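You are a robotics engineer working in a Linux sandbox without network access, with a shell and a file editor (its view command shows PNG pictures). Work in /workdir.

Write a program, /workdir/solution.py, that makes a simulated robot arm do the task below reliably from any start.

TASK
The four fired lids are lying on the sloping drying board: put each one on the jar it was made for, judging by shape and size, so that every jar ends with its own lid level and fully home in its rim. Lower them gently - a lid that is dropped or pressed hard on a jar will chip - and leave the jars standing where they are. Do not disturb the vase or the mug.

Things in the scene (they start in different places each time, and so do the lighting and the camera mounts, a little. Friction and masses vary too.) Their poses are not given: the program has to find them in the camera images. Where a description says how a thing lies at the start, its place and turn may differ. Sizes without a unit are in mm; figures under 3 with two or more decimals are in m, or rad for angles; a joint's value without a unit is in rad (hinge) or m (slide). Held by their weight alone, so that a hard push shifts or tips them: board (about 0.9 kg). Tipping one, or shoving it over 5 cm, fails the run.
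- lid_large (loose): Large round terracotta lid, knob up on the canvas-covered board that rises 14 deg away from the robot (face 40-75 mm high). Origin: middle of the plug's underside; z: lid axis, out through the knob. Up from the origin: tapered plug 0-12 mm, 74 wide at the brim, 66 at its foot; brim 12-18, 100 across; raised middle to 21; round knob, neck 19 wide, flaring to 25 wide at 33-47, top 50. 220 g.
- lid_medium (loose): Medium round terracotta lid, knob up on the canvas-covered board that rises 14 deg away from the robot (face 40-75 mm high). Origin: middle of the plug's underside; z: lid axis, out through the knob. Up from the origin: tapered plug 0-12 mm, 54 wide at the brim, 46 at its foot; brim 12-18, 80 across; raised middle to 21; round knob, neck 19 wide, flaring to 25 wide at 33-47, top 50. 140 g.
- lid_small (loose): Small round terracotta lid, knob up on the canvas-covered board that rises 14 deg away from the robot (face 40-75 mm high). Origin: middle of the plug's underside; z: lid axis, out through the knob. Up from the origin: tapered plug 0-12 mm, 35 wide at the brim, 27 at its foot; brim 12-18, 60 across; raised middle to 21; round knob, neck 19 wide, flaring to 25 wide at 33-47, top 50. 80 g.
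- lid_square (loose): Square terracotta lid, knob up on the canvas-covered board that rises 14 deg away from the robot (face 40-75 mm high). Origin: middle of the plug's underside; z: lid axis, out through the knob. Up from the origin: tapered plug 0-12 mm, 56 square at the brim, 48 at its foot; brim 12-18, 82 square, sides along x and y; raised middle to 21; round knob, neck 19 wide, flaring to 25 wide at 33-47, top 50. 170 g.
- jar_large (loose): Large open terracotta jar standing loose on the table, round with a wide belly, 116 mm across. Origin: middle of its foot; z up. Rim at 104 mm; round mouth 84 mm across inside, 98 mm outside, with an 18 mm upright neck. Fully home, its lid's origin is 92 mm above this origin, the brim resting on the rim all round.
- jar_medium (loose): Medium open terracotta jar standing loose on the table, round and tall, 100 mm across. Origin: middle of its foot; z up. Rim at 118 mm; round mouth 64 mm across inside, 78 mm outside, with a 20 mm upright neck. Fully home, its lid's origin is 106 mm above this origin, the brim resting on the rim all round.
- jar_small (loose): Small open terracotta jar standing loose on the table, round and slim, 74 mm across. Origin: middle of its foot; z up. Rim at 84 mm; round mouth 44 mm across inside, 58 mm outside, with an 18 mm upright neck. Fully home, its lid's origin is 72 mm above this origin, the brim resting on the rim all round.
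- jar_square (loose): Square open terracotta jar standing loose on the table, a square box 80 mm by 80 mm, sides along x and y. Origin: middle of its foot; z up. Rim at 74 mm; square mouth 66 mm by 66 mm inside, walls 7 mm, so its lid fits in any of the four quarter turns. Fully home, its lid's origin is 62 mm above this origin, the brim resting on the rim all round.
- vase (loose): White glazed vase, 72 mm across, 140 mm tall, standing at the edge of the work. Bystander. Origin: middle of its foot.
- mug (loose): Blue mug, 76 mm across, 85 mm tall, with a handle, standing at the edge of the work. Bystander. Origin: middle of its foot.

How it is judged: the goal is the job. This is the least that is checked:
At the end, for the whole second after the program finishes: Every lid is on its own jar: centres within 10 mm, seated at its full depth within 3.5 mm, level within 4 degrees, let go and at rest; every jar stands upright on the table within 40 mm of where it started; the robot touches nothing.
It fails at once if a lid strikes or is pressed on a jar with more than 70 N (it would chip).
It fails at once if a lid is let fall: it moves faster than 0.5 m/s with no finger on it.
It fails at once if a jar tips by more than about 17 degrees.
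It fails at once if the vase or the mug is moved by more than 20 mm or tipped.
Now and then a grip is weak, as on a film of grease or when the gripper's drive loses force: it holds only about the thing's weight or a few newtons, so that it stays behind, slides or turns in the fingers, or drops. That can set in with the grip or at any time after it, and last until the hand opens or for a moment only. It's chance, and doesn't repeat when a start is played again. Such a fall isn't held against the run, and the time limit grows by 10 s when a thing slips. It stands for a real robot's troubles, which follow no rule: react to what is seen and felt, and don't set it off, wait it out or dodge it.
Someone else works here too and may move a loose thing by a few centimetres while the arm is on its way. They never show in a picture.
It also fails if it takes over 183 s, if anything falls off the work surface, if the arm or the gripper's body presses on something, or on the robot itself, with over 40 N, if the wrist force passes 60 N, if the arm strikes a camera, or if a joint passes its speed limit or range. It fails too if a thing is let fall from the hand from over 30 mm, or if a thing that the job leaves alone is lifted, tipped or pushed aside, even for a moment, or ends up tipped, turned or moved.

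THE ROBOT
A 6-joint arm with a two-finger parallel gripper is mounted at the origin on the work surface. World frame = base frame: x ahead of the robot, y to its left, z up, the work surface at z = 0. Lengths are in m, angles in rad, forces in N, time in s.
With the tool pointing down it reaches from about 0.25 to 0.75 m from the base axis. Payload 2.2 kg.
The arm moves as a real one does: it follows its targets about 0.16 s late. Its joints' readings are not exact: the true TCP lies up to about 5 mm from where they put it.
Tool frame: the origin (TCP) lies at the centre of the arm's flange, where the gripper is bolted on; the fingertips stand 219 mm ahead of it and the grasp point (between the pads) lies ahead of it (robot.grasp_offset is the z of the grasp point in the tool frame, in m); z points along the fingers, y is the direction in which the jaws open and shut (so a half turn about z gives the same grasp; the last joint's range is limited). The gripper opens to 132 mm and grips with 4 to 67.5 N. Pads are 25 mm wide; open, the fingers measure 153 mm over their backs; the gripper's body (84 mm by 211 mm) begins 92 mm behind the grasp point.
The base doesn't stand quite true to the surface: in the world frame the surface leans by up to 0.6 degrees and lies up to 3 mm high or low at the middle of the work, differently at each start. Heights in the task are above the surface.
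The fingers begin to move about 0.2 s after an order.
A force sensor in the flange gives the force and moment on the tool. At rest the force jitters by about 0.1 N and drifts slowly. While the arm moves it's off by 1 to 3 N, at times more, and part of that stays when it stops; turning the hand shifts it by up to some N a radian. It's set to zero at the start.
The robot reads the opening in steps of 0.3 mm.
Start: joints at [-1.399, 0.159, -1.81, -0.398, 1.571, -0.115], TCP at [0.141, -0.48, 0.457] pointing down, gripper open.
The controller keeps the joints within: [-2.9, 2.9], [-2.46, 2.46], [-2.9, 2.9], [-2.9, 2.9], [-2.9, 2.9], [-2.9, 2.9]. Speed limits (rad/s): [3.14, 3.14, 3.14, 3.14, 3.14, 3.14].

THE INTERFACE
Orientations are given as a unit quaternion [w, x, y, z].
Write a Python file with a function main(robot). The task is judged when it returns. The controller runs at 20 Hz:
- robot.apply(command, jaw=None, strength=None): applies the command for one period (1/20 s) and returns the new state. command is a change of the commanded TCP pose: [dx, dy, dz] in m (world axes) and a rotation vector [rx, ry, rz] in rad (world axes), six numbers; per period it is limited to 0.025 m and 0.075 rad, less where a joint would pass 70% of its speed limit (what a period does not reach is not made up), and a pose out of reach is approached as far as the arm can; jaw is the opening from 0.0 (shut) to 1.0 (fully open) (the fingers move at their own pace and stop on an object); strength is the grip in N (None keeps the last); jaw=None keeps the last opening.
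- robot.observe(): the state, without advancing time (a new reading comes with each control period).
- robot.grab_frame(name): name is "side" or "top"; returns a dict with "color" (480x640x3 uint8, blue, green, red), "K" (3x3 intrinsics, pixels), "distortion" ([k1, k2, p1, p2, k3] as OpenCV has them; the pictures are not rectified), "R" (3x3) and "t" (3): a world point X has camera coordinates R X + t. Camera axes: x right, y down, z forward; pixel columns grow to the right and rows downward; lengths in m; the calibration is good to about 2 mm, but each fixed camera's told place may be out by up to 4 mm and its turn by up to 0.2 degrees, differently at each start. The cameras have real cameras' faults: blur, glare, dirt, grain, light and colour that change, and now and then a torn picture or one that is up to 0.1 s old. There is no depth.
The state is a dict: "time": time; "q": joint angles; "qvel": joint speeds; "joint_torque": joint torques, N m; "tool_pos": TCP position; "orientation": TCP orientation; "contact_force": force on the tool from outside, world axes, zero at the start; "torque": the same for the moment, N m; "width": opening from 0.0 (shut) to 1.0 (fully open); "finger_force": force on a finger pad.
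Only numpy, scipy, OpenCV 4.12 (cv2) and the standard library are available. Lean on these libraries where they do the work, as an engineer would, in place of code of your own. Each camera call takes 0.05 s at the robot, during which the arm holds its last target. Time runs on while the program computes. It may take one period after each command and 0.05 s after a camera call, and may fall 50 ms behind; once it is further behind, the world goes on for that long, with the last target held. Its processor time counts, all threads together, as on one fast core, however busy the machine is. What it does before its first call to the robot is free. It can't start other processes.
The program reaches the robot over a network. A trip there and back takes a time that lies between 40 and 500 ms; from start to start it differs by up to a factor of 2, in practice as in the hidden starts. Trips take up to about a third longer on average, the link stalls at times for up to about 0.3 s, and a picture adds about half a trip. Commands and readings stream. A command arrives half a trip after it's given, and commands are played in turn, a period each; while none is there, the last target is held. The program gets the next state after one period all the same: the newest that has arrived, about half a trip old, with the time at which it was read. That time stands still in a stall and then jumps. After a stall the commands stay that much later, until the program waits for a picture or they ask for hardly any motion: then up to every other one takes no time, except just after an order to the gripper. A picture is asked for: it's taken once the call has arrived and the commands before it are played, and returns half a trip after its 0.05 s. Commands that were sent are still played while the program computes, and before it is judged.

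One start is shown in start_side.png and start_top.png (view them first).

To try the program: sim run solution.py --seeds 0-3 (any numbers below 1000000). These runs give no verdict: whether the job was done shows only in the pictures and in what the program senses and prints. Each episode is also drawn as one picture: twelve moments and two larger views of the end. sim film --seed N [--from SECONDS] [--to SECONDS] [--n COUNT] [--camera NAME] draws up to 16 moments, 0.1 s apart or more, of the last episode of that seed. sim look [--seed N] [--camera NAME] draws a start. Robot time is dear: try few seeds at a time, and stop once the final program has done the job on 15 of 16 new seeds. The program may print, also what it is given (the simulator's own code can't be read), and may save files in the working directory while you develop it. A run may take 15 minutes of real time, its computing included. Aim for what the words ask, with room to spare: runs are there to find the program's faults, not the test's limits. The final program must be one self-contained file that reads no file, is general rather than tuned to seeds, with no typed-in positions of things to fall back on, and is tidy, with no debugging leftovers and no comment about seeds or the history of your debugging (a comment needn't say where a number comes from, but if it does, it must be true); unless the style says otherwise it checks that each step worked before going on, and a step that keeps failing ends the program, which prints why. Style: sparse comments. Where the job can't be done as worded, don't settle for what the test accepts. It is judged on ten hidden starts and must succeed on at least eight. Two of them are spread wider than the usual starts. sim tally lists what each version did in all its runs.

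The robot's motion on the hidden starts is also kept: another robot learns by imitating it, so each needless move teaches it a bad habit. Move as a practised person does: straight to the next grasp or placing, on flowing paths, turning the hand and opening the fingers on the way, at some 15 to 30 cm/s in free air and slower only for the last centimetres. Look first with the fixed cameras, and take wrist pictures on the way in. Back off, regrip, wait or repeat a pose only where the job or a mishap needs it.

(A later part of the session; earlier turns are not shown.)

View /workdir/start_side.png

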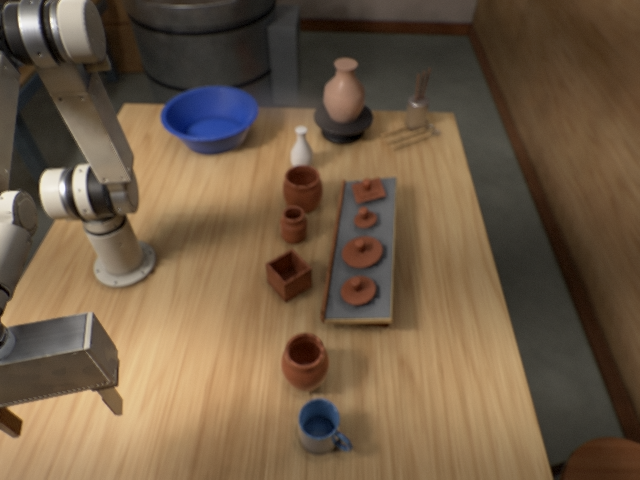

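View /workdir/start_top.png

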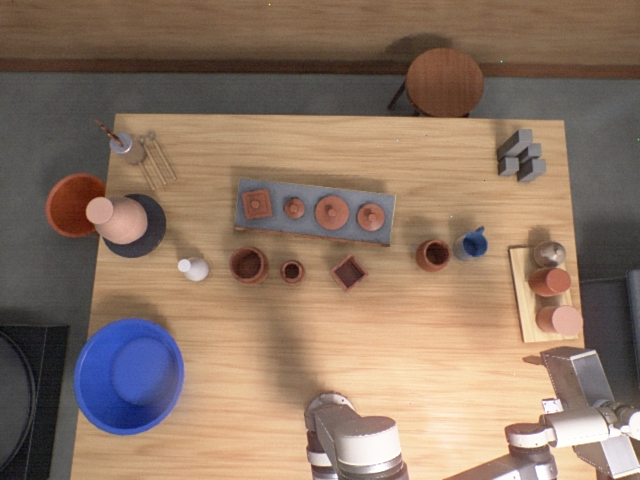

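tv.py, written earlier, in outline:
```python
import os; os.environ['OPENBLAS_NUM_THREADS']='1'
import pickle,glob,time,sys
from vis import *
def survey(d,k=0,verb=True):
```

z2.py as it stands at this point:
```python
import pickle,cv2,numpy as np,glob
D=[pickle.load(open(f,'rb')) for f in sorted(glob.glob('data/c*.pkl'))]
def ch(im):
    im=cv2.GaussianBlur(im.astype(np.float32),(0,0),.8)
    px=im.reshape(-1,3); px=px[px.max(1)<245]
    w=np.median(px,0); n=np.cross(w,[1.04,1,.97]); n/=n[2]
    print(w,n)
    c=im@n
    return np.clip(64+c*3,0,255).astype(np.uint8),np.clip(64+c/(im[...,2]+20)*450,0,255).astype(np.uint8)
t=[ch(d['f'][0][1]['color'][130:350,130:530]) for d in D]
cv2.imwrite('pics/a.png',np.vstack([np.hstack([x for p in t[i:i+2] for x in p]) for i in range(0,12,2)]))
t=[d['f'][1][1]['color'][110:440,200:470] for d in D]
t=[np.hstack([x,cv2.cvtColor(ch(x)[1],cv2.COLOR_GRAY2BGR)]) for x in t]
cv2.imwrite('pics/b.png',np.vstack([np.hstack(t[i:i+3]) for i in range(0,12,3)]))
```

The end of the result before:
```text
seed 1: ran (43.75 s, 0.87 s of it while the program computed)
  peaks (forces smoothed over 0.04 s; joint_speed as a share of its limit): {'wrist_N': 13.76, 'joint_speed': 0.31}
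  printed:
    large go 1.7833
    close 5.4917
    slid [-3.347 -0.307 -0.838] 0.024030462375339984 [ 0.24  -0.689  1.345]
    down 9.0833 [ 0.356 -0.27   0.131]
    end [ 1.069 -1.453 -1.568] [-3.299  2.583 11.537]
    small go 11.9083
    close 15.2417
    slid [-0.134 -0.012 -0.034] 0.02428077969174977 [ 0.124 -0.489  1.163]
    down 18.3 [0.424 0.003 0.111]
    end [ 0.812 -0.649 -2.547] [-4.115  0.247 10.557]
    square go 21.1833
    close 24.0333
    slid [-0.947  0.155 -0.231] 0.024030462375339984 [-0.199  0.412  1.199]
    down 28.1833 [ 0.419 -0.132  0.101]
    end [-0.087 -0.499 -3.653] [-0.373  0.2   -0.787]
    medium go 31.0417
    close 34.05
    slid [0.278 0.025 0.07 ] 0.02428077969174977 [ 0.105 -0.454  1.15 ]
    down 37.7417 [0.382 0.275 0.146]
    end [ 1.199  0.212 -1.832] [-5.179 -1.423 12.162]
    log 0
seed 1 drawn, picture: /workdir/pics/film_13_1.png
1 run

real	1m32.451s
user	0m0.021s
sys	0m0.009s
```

View /workdir/pics/film_13_1.png

```bash
cd /workdir; cat > tl.py <<'E'
import pickle,sys,numpy as np
from scipy.spatial.transform import Rotation as R
np.set_printoptions(precision=2,suppress=True,linewidth=250,floatmode='fixed',sign=' ')
L=pickle.load(open('logs/%s.pkl'%sys.argv[1],'rb'))
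for rng in sys.argv[2:]:
  a,b,*c=map(float,rng.split(':'))
  for s,cm,j,p,r in [x for x in L['s'] if a<=x[0]['time']<=b][::int(c[0]) if c else 1]:
    M=R.from_quat(s['orientation'],scalar_first=True).as_matrix(); g=s['tool_pos']+M[:,2]*.2071
    print('%.2f cz%.1f p %.1f %.1f %.1f'%(s['time'],p[2]*1e3,*g*1e3),'F',s['contact_force'],'T',s['torque'],'w%.1f f%.1f'%(s['width']*132,s['finger_force']),'' if j is None else 'JAW%.2f'%j)
  print()
E
python3 tl.py 0 5.2:7.4 9.4:12.3 24:27.5:3 28.5:31:2
cat > pv.py <<'E'
import pickle,sys
exec(open('vis.py').read()+open('mot.py').read())
from tv import draw
L=pickle.load(open('logs/%s.pkl'%sys.argv[1],'rb'))
M={t.name:t for t in [*map(make_lid,KINDS),*map(make_jar,KINDS),*make_bystanders(),make_board()]}
out=[]
idx=[int(i) for i in sys.argv[2].split(',')] if len(sys.argv)>2 else range(len(L['f']))
for i in idx:
    n,f,s,sn=L['f'][i]
    if sn is None: continue
    nx=L['f'][i+1][3] if i+1<len(L['f']) else L['end']
    v=View(f,sn['cor'][n])
    a=Arm.__new__(Arm); a.state=s; a.bias=sn['bias']; a.robot=type('r',(),dict(grasp_offset=.2071))
    im=draw(v,[M[k].at(*p) for k,p in sn['th'].items() if k in('vase','mug') or len(sys.argv)>3],3)
    for so in a.solids(): cv2.polylines(im,[np.int32((v.polygon(so)+.5)*3)],True,(255,0,0),1)
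    c=np.int32(np.clip(v.project(sn['pos']),[80,70],[560,410])*3)
    im=im[c[1]-210:c[1]+210,c[0]-240:c[0]+240] if n=='side' and sn['pos'][0]>.25 else cv2.resize(im[270:1320,360:1560],(480,420),interpolation=cv2.INTER_AREA)
    out.append(cv2.putText(im.copy(),'%d t%.1f'%(i,s['time']),(5,20),0,.6,(255,255,255),2))
while len(out)%3: out.append(out[0]*0)
cv2.imwrite('pics/a.png',np.vstack([np.hstack(out[i:i+3]) for i in range(0,len(out),3)]))
E
python3 pv.py 0; python3 -c "
import pickle,numpy as np
np.set_printoptions(precision=2,suppress=True)
L=pickle.load(open('logs/0.pkl','rb'))
for n,f,s,sn in L['f'][2:]: print(s['q'],s['tool_pos'],sn['rot'][:,1],s['contact_force'])"
```

View /workdir/pics/a.png

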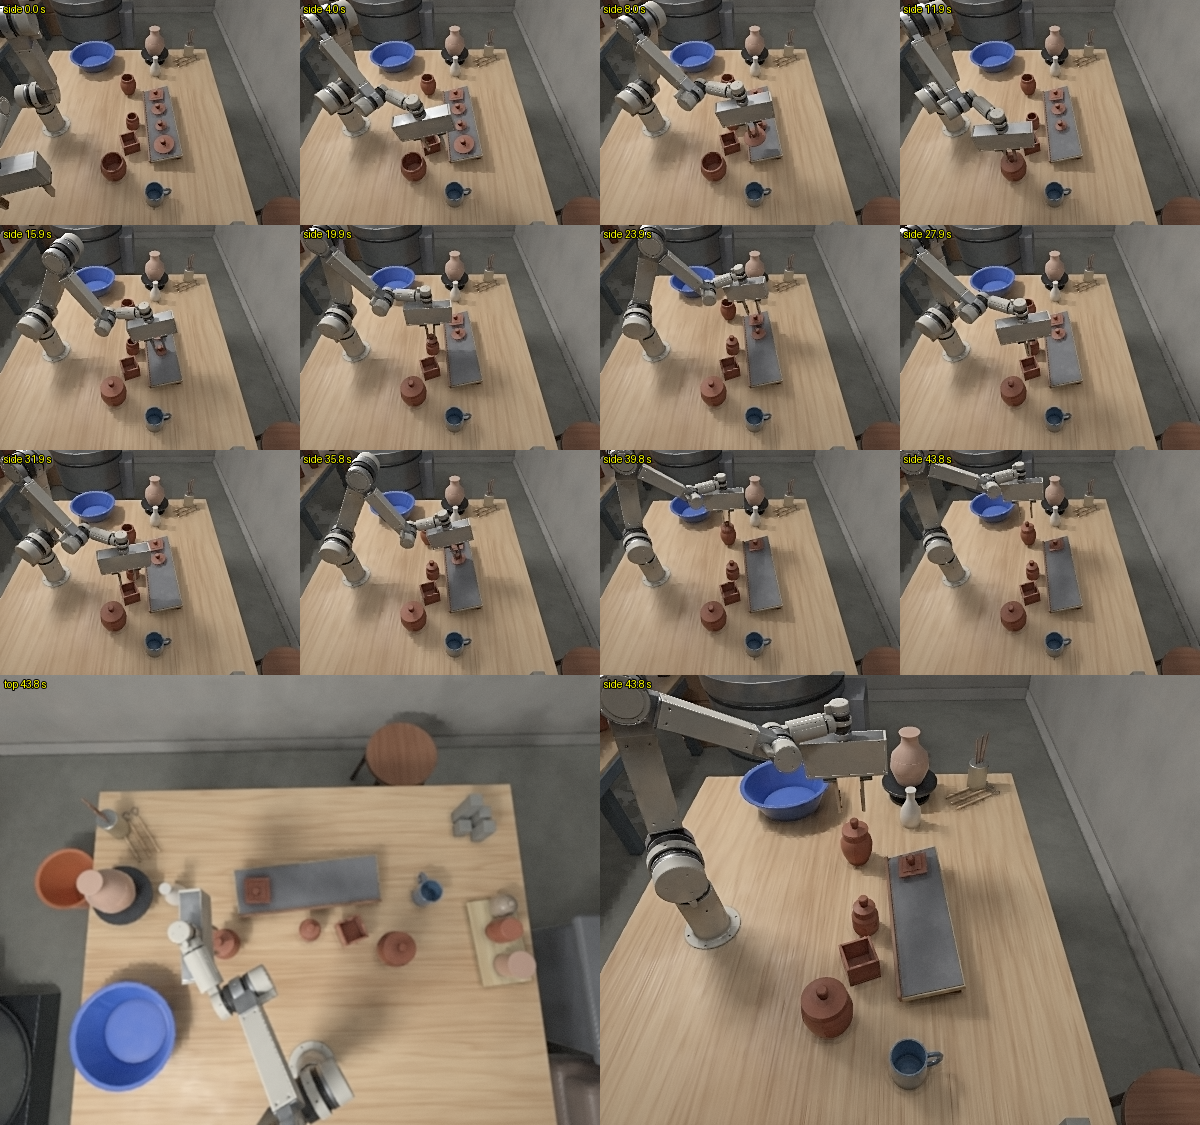

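```text
5.24 cz106.7 p 569.7 -164.4 131.7 F [-1.91 -0.11  0.82] T [-0.03  0.29 -0.03] w56.1 f0.0 
5.29 cz102.2 p 569.9 -164.4 131.5 F [-1.94 -0.29  0.97] T [-0.03  0.29 -0.03] w56.1 f0.0 
5.34 cz98.5 p 570.2 -164.4 130.9 F [-1.78 -0.32  1.05] T [-0.03  0.29 -0.03] w56.1 f0.0 
5.40 cz95.7 p 570.7 -164.4 129.3 F [-1.75 -0.68  1.19] T [-0.04  0.29 -0.02] w56.1 f0.0 
5.44 cz93.6 p 571.2 -164.3 127.5 F [-1.57 -0.55  1.32] T [-0.04  0.29 -0.03] w56.1 f0.0 
5.49 cz92.5 p 572.0 -164.3 124.6 F [-1.39 -0.30  0.82] T [-0.03  0.28 -0.02] w56.1 f0.0 
5.56 cz92.0 p 573.1 -164.1 119.5 F [-0.86 -0.38  1.12] T [-0.03  0.29 -0.03] w56.1 f0.0 JAW0.00
5.61 cz92.0 p 574.1 -164.0 115.0 F [-1.81  0.04  0.53] T [-0.03  0.29 -0.03] w56.1 f0.0 
5.64 cz92.0 p 574.8 -163.8 111.9 F [-1.16 -0.23  0.27] T [-0.03  0.29 -0.03] w56.1 f0.0 
5.69 cz92.0 p 575.7 -163.7 107.2 F [-1.59 -0.48  0.23] T [-0.03  0.28 -0.02] w56.1 f0.0 
5.76 cz92.0 p 576.8 -163.4 101.7 F [-1.52 -0.15  0.10] T [-0.04  0.29 -0.01] w56.1 f0.0 
5.80 cz92.0 p 577.4 -163.3 98.8 F [-1.27 -0.43  0.05] T [-0.04  0.29 -0.02] w56.1 f0.0 
5.85 cz92.0 p 578.0 -163.2 96.2 F [-1.55 -0.35  0.04] T [-0.03  0.29 -0.03] w56.1 f0.0 
5.89 cz92.0 p 578.4 -163.2 94.6 F [-1.77 -0.09 -0.18] T [-0.03  0.28 -0.03] w56.1 f0.0 
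5.94 cz92.0 p 578.8 -163.2 93.5 F [-1.85  0.01  0.35] T [-0.03  0.29 -0.02] w56.1 f0.0 
6.00 cz92.0 p 579.1 -163.2 93.0 F [-2.41 -0.49  0.56] T [-0.03  0.29 -0.04] w56.1 f0.0 
6.05 cz92.0 p 579.3 -163.3 93.0 F [-1.70 -0.07  0.56] T [-0.03  0.29 -0.03] w55.6 f0.0 
6.07 cz92.0 p 579.3 -163.3 93.0 F [-1.72 -0.20  0.51] T [-0.03  0.29 -0.03] w54.1 f0.0 
6.12 cz92.0 p 579.4 -163.3 93.1 F [-1.79 -0.10  0.54] T [-0.03  0.28 -0.03] w44.6 f0.0 
6.19 cz92.0 p 579.7 -163.4 93.4 F [-1.96  1.20  0.96] T [ 0.12  0.27  0.00] w25.5 f0.0 
6.24 cz92.0 p 579.6 -163.5 93.3 F [-2.96 -0.51  1.45] T [-0.11  0.49 -0.05] w24.0 f20.0 
6.86 cz92.0 p 579.6 -163.5 93.3 F [-2.99  0.01  1.43] T [-0.06  0.46 -0.04] w24.0 f20.0 
6.91 cz92.8 p 579.6 -163.5 93.3 F [-3.04 -0.33  1.57] T [-0.07  0.46 -0.03] w24.0 f20.0 
6.96 cz94.9 p 579.6 -163.5 93.3 F [-3.09 -0.05  1.44] T [-0.07  0.46 -0.04] w24.0 f20.0 
7.01 cz98.4 p 579.7 -163.5 93.3 F [-5.19  0.06  5.80] T [ 0.07  0.73 -0.01] w24.0 f20.0 
7.04 cz103.4 p 579.7 -163.5 93.3 F [-5.59  0.44  6.52] T [ 0.08  0.76  0.00] w24.0 f20.0 
7.09 cz109.8 p 579.7 -163.5 93.3 F [-5.46  0.33  6.54] T [ 0.08  0.76  0.00] w24.0 f20.0 
7.14 cz117.6 p 579.7 -163.5 93.3 F [-5.43  0.25  6.54] T [ 0.08  0.76 -0.01] w24.0 f20.0 
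7.19 cz126.9 p 579.7 -163.5 93.3 F [-5.88  0.37  6.71] T [ 0.08  0.76 -0.01] w24.0 f20.0 
7.22 cz137.5 p 579.7 -163.5 93.3 F [-5.40  0.28  6.58] T [ 0.07  0.75  0.00] w24.0 f20.0 
7.28 cz147.9 p 579.7 -163.5 93.3 F [-5.44  0.22  6.42] T [ 0.08  0.76 -0.01] w24.0 f20.0 
7.37 cz156.8 p 579.0 -163.2 93.3 F [-1.81 -0.43 -2.12] T [-0.04  0.40 -0.02] w24.0 f20.0 

9.43 cz158.1 p 359.5 -270.1 169.4 F [-0.19 -0.02 -1.81] T [ 0.01  0.00 -0.01] w24.0 f20.0 
9.48 cz155.3 p 359.5 -270.1 169.4 F [-0.31  0.04 -1.63] T [ 0.01  0.00 -0.00] w24.0 f20.0 
9.53 cz152.6 p 359.5 -270.2 169.4 F [-0.54 -0.15 -1.82] T [ 0.01  0.00 -0.00] w24.0 f20.0 
9.58 cz150.4 p 359.6 -270.3 169.4 F [-0.56  0.03 -1.65] T [ 0.01  0.00 -0.01] w24.0 f20.0 
9.63 cz148.8 p 359.7 -270.4 169.4 F [-0.26  0.09 -1.79] T [ 0.01  0.01 -0.00] w24.0 f20.0 
9.68 cz148.0 p 359.9 -270.6 169.3 F [-0.44  0.12 -0.86] T [ 0.03  0.02 -0.01] w24.0 f20.0 
9.73 cz147.6 p 360.1 -270.9 168.3 F [-0.41  0.06 -0.38] T [ 0.01 -0.00 -0.01] w24.0 f20.0 
9.78 cz146.8 p 360.1 -270.9 166.3 F [-1.19 -0.27 -0.56] T [ 0.01  0.01 -0.02] w24.0 f20.0 
9.82 cz146.0 p 360.0 -270.7 163.3 F [-0.45 -0.14 -1.15] T [ 0.02  0.01 -0.01] w24.0 f20.0 
9.86 cz145.2 p 359.8 -270.5 161.0 F [-0.57 -0.39 -1.65] T [ 0.01  0.01 -0.01] w24.0 f20.0 
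9.91 cz144.4 p 359.6 -270.3 157.7 F [-0.92 -0.28 -1.87] T [ 0.01  0.00 -0.02] w24.0 f20.0 
9.97 cz143.6 p 359.4 -270.1 153.9 F [-0.81 -0.17 -2.36] T [ 0.01  0.01 -0.01] w24.0 f20.0 
10.03 cz142.8 p 359.3 -270.0 151.6 F [-0.37 -0.33 -1.88] T [ 0.02  0.00 -0.00] w24.0 f20.0 
10.08 cz142.0 p 359.3 -270.1 150.2 F [ 0.01 -0.33 -1.52] T [ 0.01 -0.00 -0.01] w24.0 f20.0 
10.13 cz141.2 p 359.4 -270.1 149.2 F [-0.49 -0.35 -1.34] T [ 0.00 -0.00 -0.01] w24.0 f20.0 
10.18 cz140.4 p 359.5 -270.2 148.5 F [-0.19 -0.05 -1.11] T [ 0.00  0.00 -0.00] w24.0 f20.0 
10.22 cz139.6 p 359.5 -270.3 147.9 F [-0.29 -0.41 -1.55] T [ 0.01  0.00  0.00] w24.0 f20.0 
10.28 cz138.8 p 359.6 -270.3 147.1 F [-0.39 -0.57 -1.70] T [ 0.01  0.01 -0.01] w24.0 f20.0 
10.28 cz138.0 p 359.6 -270.3 147.1 F [-0.39 -0.57 -1.70] T [ 0.01  0.01 -0.01] w24.0 f20.0 
10.32 cz137.2 p 359.6 -270.3 146.4 F [-0.28 -0.48 -1.44] T [ 0.00  0.00 -0.00] w24.0 f20.0 
10.43 cz136.4 p 359.5 -270.2 144.4 F [-0.41 -0.17 -0.95] T [ 0.01  0.00 -0.01] w24.0 f20.0 
10.47 cz135.6 p 359.5 -270.2 143.9 F [-0.35 -0.16 -1.44] T [ 0.01 -0.00 -0.01] w24.0 f20.0 
10.52 cz134.8 p 359.5 -270.2 143.0 F [-0.27 -0.27 -1.24] T [ 0.01  0.00 -0.00] w24.0 f20.0 
10.58 cz134.0 p 359.5 -270.2 141.9 F [-0.33 -0.04 -1.59] T [ 0.01  0.00 -0.01] w24.0 f20.0 
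10.63 cz133.2 p 359.5 -270.2 141.1 F [-0.35 -0.11 -1.87] T [ 0.01 -0.00 -0.01] w24.0 f20.0 
10.68 cz132.4 p 359.5 -270.2 140.3 F [-0.71 -0.45 -1.55] T [ 0.01  0.01 -0.01] w24.0 f20.0 
10.72 cz131.6 p 359.5 -270.2 139.6 F [-0.48 -0.44 -1.86] T [ 0.01  0.00  0.00] w24.0 f20.0 
10.78 cz130.8 p 359.5 -270.2 138.8 F [-0.59 -0.28 -1.62] T [ 0.00 -0.00 -0.00] w24.0 f20.0 
10.82 cz130.0 p 359.5 -270.2 138.0 F [-0.60  0.06 -1.53] T [-0.00  0.00  0.00] w24.0 f20.0 
10.88 cz129.2 p 359.5 -270.2 137.2 F [-0.31 -0.03 -1.51] T [ 0.01 -0.00 -0.00] w24.0 f20.0 
10.92 cz128.4 p 359.5 -270.2 136.6 F [-0.25 -0.03 -1.67] T [ 0.01  0.00 -0.01] w24.0 f20.0 
10.97 cz127.6 p 359.5 -270.2 135.8 F [-0.45 -0.02 -1.39] T [ 0.01  0.00 -0.00] w24.0 f20.0 
11.01 cz126.8 p 359.5 -270.2 135.1 F [-0.58 -0.25 -1.71] T [ 0.00 -0.00 -0.00] w24.0 f20.0 
11.06 cz126.8 p 359.5 -270.2 134.3 F [-0.59 -0.00 -1.57] T [ 0.01  0.01 -0.01] w24.0 f20.0 
11.08 cz126.8 p 359.5 -270.2 133.9 F [-0.81  0.07 -1.08] T [ 0.01  0.00 -0.01] w24.0 f20.0 
11.13 cz126.8 p 359.5 -270.2 133.1 F [-0.54 -0.05 -1.60] T [ 0.02  0.00 -0.01] w24.0 f20.0 
11.20 cz126.8 p 359.5 -270.2 132.0 F [-0.47 -0.30 -1.44] T [ 0.02 -0.00 -0.01] w24.0 f20.0 
11.26 cz126.8 p 359.5 -270.2 131.1 F [-0.43 -0.32 -1.47] T [ 0.01 -0.01 -0.01] w24.0 f20.0 
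11.31 cz126.8 p 359.5 -270.2 130.3 F [-0.64 -0.28 -1.65] T [ 0.01 -0.00 -0.01] w24.0 f20.0 
11.33 cz126.8 p 359.6 -270.3 130.1 F [-2.64  1.84  5.88] T [ 0.39  0.47 -0.02] w24.0 f20.0 
11.38 cz126.8 p 360.1 -270.9 130.1 F [-2.28  2.00  7.95] T [ 0.47  0.55 -0.02] w24.0 f20.0 
11.43 cz126.8 p 360.5 -271.2 130.0 F [-3.74  2.70 10.68] T [ 0.62  0.73 -0.04] w24.0 f20.0 
11.48 cz126.8 p 360.7 -271.4 130.0 F [-3.59  2.79 11.91] T [ 0.66  0.80 -0.03] w24.0 f20.0 JAW0.42
11.57 cz126.8 p 360.9 -271.6 130.0 F [-3.26  3.10 12.16] T [ 0.74  0.76 -0.04] w24.0 f20.0 
11.63 cz126.8 p 360.9 -271.7 130.0 F [-3.83  3.66 12.96] T [ 0.80  0.86 -0.04] w24.0 f20.0 
11.68 cz126.8 p 360.9 -271.7 129.9 F [-3.67  3.43 12.98] T [ 0.81  0.87 -0.05] w24.0 f20.0 
11.72 cz126.8 p 360.9 -271.7 129.9 F [-3.95  3.58 13.04] T [ 0.82  0.87 -0.05] w24.0 f20.0 
11.78 cz126.8 p 360.9 -271.7 129.9 F [-3.78  3.79 12.91] T [ 0.82  0.87 -0.04] w24.0 f20.0 
11.82 cz126.8 p 360.9 -271.7 129.9 F [-3.88  3.48 12.84] T [ 0.82  0.88 -0.05] w24.0 f20.0 
11.86 cz126.8 p 360.9 -271.7 129.9 F [-3.92  3.69 12.94] T [ 0.82  0.88 -0.04] w24.0 f20.0 
11.91 cz126.8 p 360.9 -271.7 129.9 F [-3.88  3.72 12.95] T [ 0.81  0.88 -0.05] w24.0 f20.0 
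11.97 cz126.8 p 360.9 -271.7 129.9 F [-3.88  3.56 12.94] T [ 0.82  0.89 -0.04] w24.0 f20.0 JAW0.42
12.02 cz127.6 p 360.7 -271.4 129.4 F [-0.35 -0.25 -0.00] T [ 0.03  0.03 -0.00] w28.8 f0.0 
12.07 cz129.6 p 360.2 -271.0 128.6 F [-0.26 -0.23  0.26] T [ 0.01 -0.01 -0.01] w41.6 f0.0 
12.12 cz133.2 p 360.0 -270.8 128.2 F [-0.41 -0.24  0.18] T [ 0.01  0.00 -0.00] w49.8 f0.0 
12.17 cz138.3 p 360.0 -270.7 128.1 F [-0.51 -0.44  0.14] T [ 0.01  0.00 -0.00] w53.8 f0.0 
12.22 cz144.7 p 360.0 -270.7 128.0 F [-0.23 -0.31  0.26] T [ 0.01  0.00 -0.01] w55.3 f0.0 
12.27 cz152.6 p 360.0 -270.7 128.0 F [-0.37 -0.40  0.09] T [ 0.01  0.01 -0.00] w55.8 f0.0 

24.03 cz95.1 p 544.3 170.4 126.1 F [-2.11 -0.63  0.63] T [-0.02  0.30 -0.03] w56.1 f0.0 
24.13 cz94.6 p 546.1 170.8 117.7 F [-3.02 -0.43  1.00] T [-0.03  0.30 -0.04] w56.1 f0.0 
24.32 cz94.6 p 549.2 171.5 101.4 F [-2.12 -0.84  0.13] T [-0.02  0.30 -0.04] w56.1 f0.0 
24.47 cz94.6 p 550.5 171.8 96.1 F [-2.58 -0.75  0.06] T [-0.02  0.30 -0.04] w56.1 f0.0 
24.62 cz94.6 p 551.2 171.9 95.7 F [-2.50 -0.29  0.00] T [-0.02  0.30 -0.02] w52.8 f0.0 
24.76 cz94.6 p 551.3 171.9 95.8 F [-3.57 -2.54  0.42] T [-0.27  0.37 -0.09] w24.0 f20.1 
25.44 cz97.5 p 551.3 172.0 95.6 F [-2.43 -0.59  2.05] T [-0.02  0.23 -0.05] w24.0 f15.6 
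25.59 cz112.8 p 551.3 171.9 95.5 F [-3.31  0.40  1.47] T [ 0.14  0.41  0.00] w24.0 f15.6 
25.76 cz141.1 p 551.4 171.4 95.5 F [-3.26  0.11  1.22] T [ 0.14  0.48  0.01] w24.0 f15.6 
25.89 cz169.0 p 550.4 170.9 96.4 F [-2.32 -0.30 -3.05] T [-0.03  0.42 -0.04] w24.3 f15.6 
26.05 cz179.4 p 548.0 170.4 113.8 F [-1.37 -0.65 -1.69] T [ 0.01  0.40 -0.02] w23.5 f15.6 
26.17 cz180.1 p 542.9 169.2 134.2 F [-1.50 -0.59 -0.49] T [-0.03  0.25 -0.04] w2.8 f0.0 
26.36 cz180.5 p 532.5 165.9 166.8 F [-2.10  0.41  0.39] T [ 0.07  0.25 -0.01] w0.5 f0.0 
26.50 cz180.8 p 528.5 152.4 181.1 F [-1.36  0.84  0.23] T [ 0.08  0.19 -0.01] w0.5 f0.0 
26.65 cz181.1 p 517.1 122.7 182.5 F [-1.84 -0.16  0.80] T [ 0.01  0.24 -0.02] w0.5 f0.0 
26.78 cz181.5 p 505.2 89.1 182.9 F [-1.80 -0.03  0.32] T [-0.01  0.22 -0.03] w0.5 f0.0 
26.96 cz181.8 p 489.2 42.8 183.5 F [-1.61  0.37  1.03] T [-0.01  0.17 -0.02] w0.5 f0.0 
27.11 cz182.1 p 475.3 3.2 184.0 F [-1.63 -2.24  0.26] T [-0.15  0.15 -0.02] w0.5 f0.0 
27.23 cz178.0 p 466.7 -20.9 184.4 F [-0.69  0.86 -0.04] T [ 0.04  0.09 -0.01] w0.5 f0.0 
27.35 cz157.7 p 455.8 -49.9 184.0 F [-0.68  0.33  0.63] T [ 0.00  0.06 -0.01] w0.5 f0.0 

28.54 cz128.5 p 423.3 -132.7 140.4 F [ 0.16 -0.57  0.32] T [ 0.01 -0.01  0.01] w0.5 f0.0 
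28.62 cz123.1 p 423.2 -132.7 140.1 F [ 0.29 -0.26  0.11] T [ 0.01 -0.00  0.00] w0.5 f0.0 
28.72 cz119.3 p 423.3 -132.8 139.1 F [ 0.14 -0.02  0.61] T [ 0.01 -0.01 -0.00] w0.5 f0.0 
28.85 cz118.0 p 423.2 -132.8 134.5 F [ 0.13  0.05  0.31] T [ 0.00 -0.01  0.00] w0.5 f0.0 
28.93 cz116.4 p 422.9 -132.6 131.0 F [-0.14  0.31  0.25] T [ 0.02 -0.01  0.01] w0.5 f0.0 
29.03 cz114.8 p 422.9 -132.7 125.9 F [ 0.46  0.17  0.82] T [ 0.01 -0.01  0.01] w0.5 f0.0 
29.15 cz113.2 p 422.7 -132.5 121.1 F [ 0.38  0.49 -0.22] T [ 0.01 -0.01  0.00] w0.5 f0.0 
29.23 cz111.6 p 422.7 -132.6 119.5 F [-0.42  0.51  0.08] T [ 0.00 -0.01  0.00] w0.5 f0.0 
29.32 cz110.0 p 423.0 -132.7 118.1 F [-0.50 -0.28  0.08] T [ 0.01 -0.00 -0.00] w0.5 f0.0 
29.41 cz108.4 p 423.1 -132.7 116.9 F [-0.17  0.41  0.31] T [ 0.01 -0.01  0.01] w0.5 f0.0 
29.54 cz106.8 p 423.0 -132.7 114.7 F [ 0.32  0.11  0.55] T [-0.00 -0.01  0.01] w0.5 f0.0 
29.64 cz105.2 p 423.0 -132.7 113.1 F [ 0.16  0.09  0.37] T [-0.00 -0.01  0.01] w0.5 f0.0 
29.75 cz103.6 p 423.0 -132.7 111.4 F [ 0.07 -0.05  0.48] T [-0.00 -0.00  0.00] w0.5 f0.0 
29.81 cz102.0 p 423.0 -132.7 110.5 F [-0.32 -0.02  0.21] T [ 0.01 -0.00 -0.00] w0.5 f0.0 
29.93 cz100.4 p 423.0 -132.7 108.5 F [ 0.00 -0.02  0.17] T [ 0.01 -0.01  0.00] w0.5 f0.0 
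30.03 cz98.8 p 423.0 -132.7 106.9 F [-0.09  0.13  0.31] T [ 0.00 -0.00 -0.01] w0.5 f0.0 
30.14 cz97.2 p 423.0 -132.7 105.2 F [-0.30  0.15  0.39] T [ 0.00 -0.01 -0.00] w0.5 f0.0 
30.25 cz97.2 p 423.0 -132.7 103.4 F [-0.09  0.61  0.44] T [ 0.02 -0.01 -0.00] w0.5 f0.0 
30.32 cz97.2 p 423.0 -132.7 102.4 F [-0.22  0.41  0.31] T [ 0.01 -0.00 -0.01] w0.5 f0.0 
30.44 cz97.2 p 423.0 -132.7 100.4 F [ 0.68  0.52  0.49] T [ 0.01  0.00  0.01] w0.5 f0.0 
30.54 cz97.2 p 422.9 -132.6 98.9 F [ 0.31  0.34  0.21] T [ 0.00 -0.00  0.00] w0.5 f0.0 
30.64 cz97.2 p 422.9 -132.6 98.2 F [ 0.02  0.27  0.26] T [ 0.01 -0.00 -0.00] w0.5 f0.0 JAW0.42
30.73 cz97.2 p 423.0 -132.7 98.2 F [ 0.10  0.52  0.21] T [ 0.01 -0.01  0.01] w0.5 f0.0 
30.84 cz97.2 p 423.0 -132.7 98.2 F [ 0.36  0.59  0.08] T [ 0.01 -0.01 -0.01] w0.5 f0.0 
30.94 cz97.2 p 423.0 -132.7 98.2 F [ 0.07  0.64 -0.03] T [ 0.02 -0.01  0.00] w0.5 f0.0 

[-0.43  0.52 -1.94 -1.1   1.69  1.06] [ 0.52 -0.17  0.33] [-0.97 -0.09 -0.24] [-1.24  0.17  0.61]
[-0.42  0.63 -1.93 -1.21  1.69  1.07] [ 0.53 -0.17  0.29] [-0.97 -0.09 -0.24] [-2.88 -0.03  1.32]
[-0.77  0.16 -2.14 -0.72  1.57  0.71] [ 0.36 -0.27  0.38] [-1.   -0.09  0.  ] [-0.25 -0.4  -1.98]
[-0.24  0.47 -2.05 -1.18  1.65  1.25] [ 0.51 -0.06  0.34] [-0.97 -0.09 -0.24] [-1.64 -0.19  0.15]
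[-0.23  0.59 -2.04 -1.3   1.65  1.26] [ 0.52 -0.06  0.3 ] [-0.97 -0.09 -0.24] [-1.93 -0.25 -0.53]
[-0.13  0.15 -2.23 -0.81  1.57  1.35] [0.43 0.   0.36] [-1.   -0.09  0.  ] [-0.32 -0.04 -1.01]
[ 0.22  0.48 -2.04 -1.19  1.54  1.94] [0.49 0.16 0.34] [-0.96  0.16 -0.23] [-2.16 -0.55 -0.13]
[ 0.22  0.6  -2.03 -1.3   1.54  1.94] [0.5  0.17 0.3 ] [-0.96  0.16 -0.23] [-2.41 -0.82 -0.33]
[-0.43  0.21 -2.2  -0.84  1.57  0.89] [ 0.42 -0.13  0.35] [-0.97 -0.24 -0.  ] [ 0.22  0.22 -0.02]
[-0.01  0.46 -2.09 -1.22  1.6   1.48] [0.5  0.06 0.34] [-0.97 -0.09 -0.24] [-1.59 -0.55  0.45]
[-0.    0.58 -2.08 -1.33  1.59  1.48] [0.51 0.06 0.3 ] [-0.97 -0.09 -0.24] [-1.64 -0.46  0.52]
[ 0.5   0.18 -2.03 -0.64  1.57  1.97] [0.39 0.27 0.39] [-1.   -0.09  0.  ] [-0.49 -0.29 -1.54]
[ 0.5   0.16 -2.   -0.58  1.57  1.98] [0.39 0.27 0.41] [-1.   -0.09 -0.  ] [-0.65 -0.7   0.2 ]
[ 0.5   0.16 -1.99 -0.58  1.57  1.98] [0.39 0.27 0.41] [-1.   -0.09 -0.  ] [-0.76 -0.35  0.15]
```

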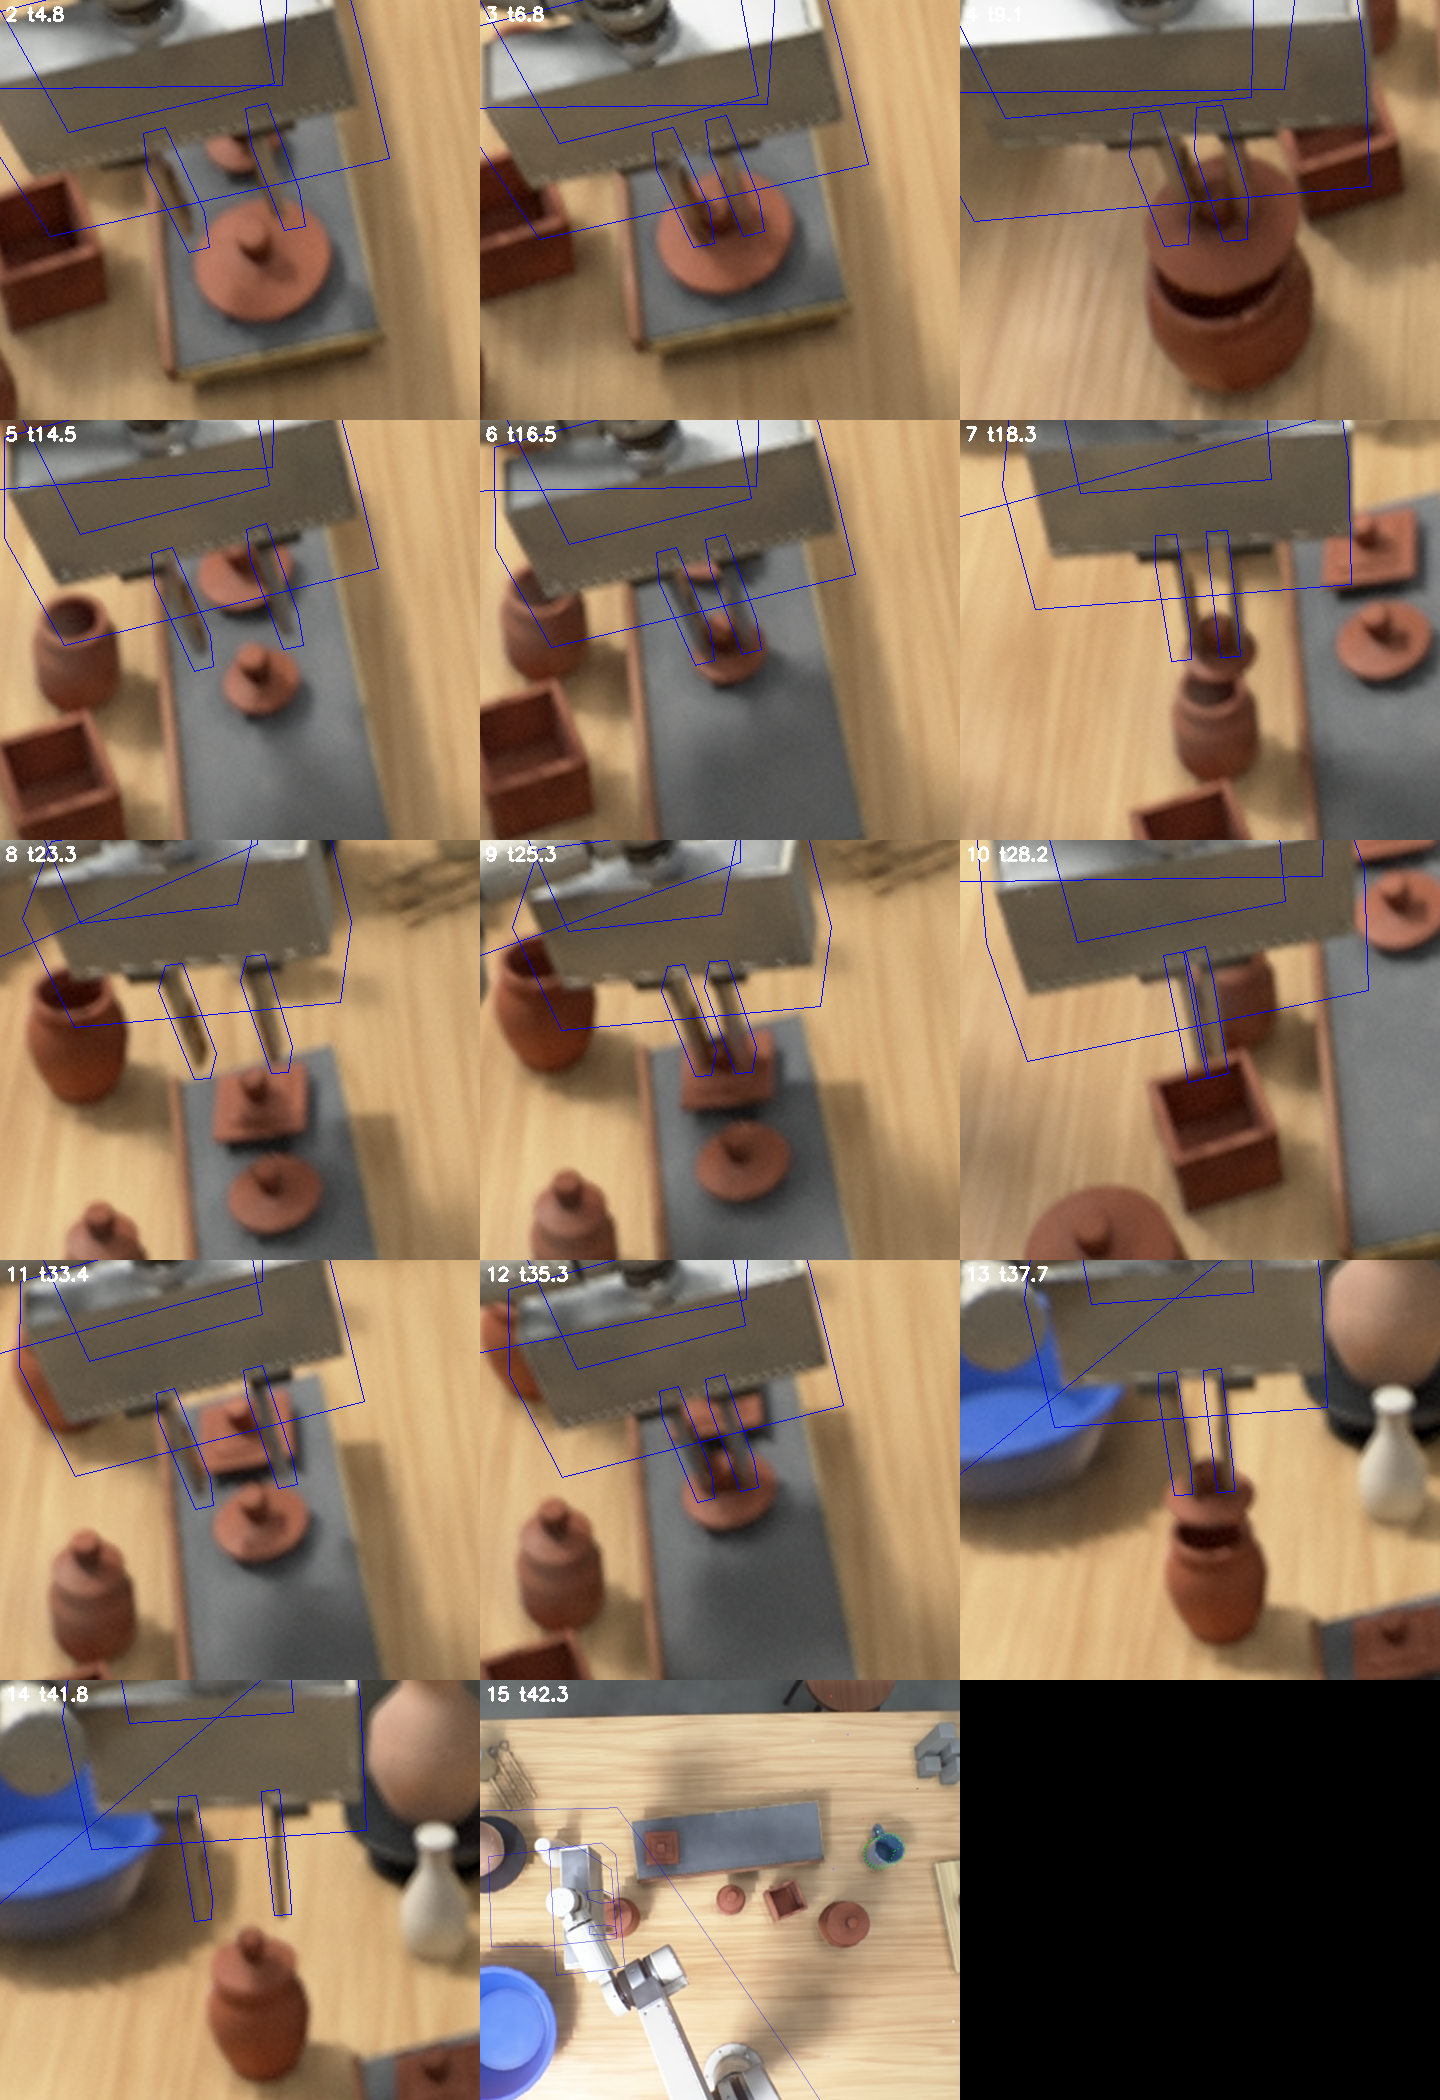

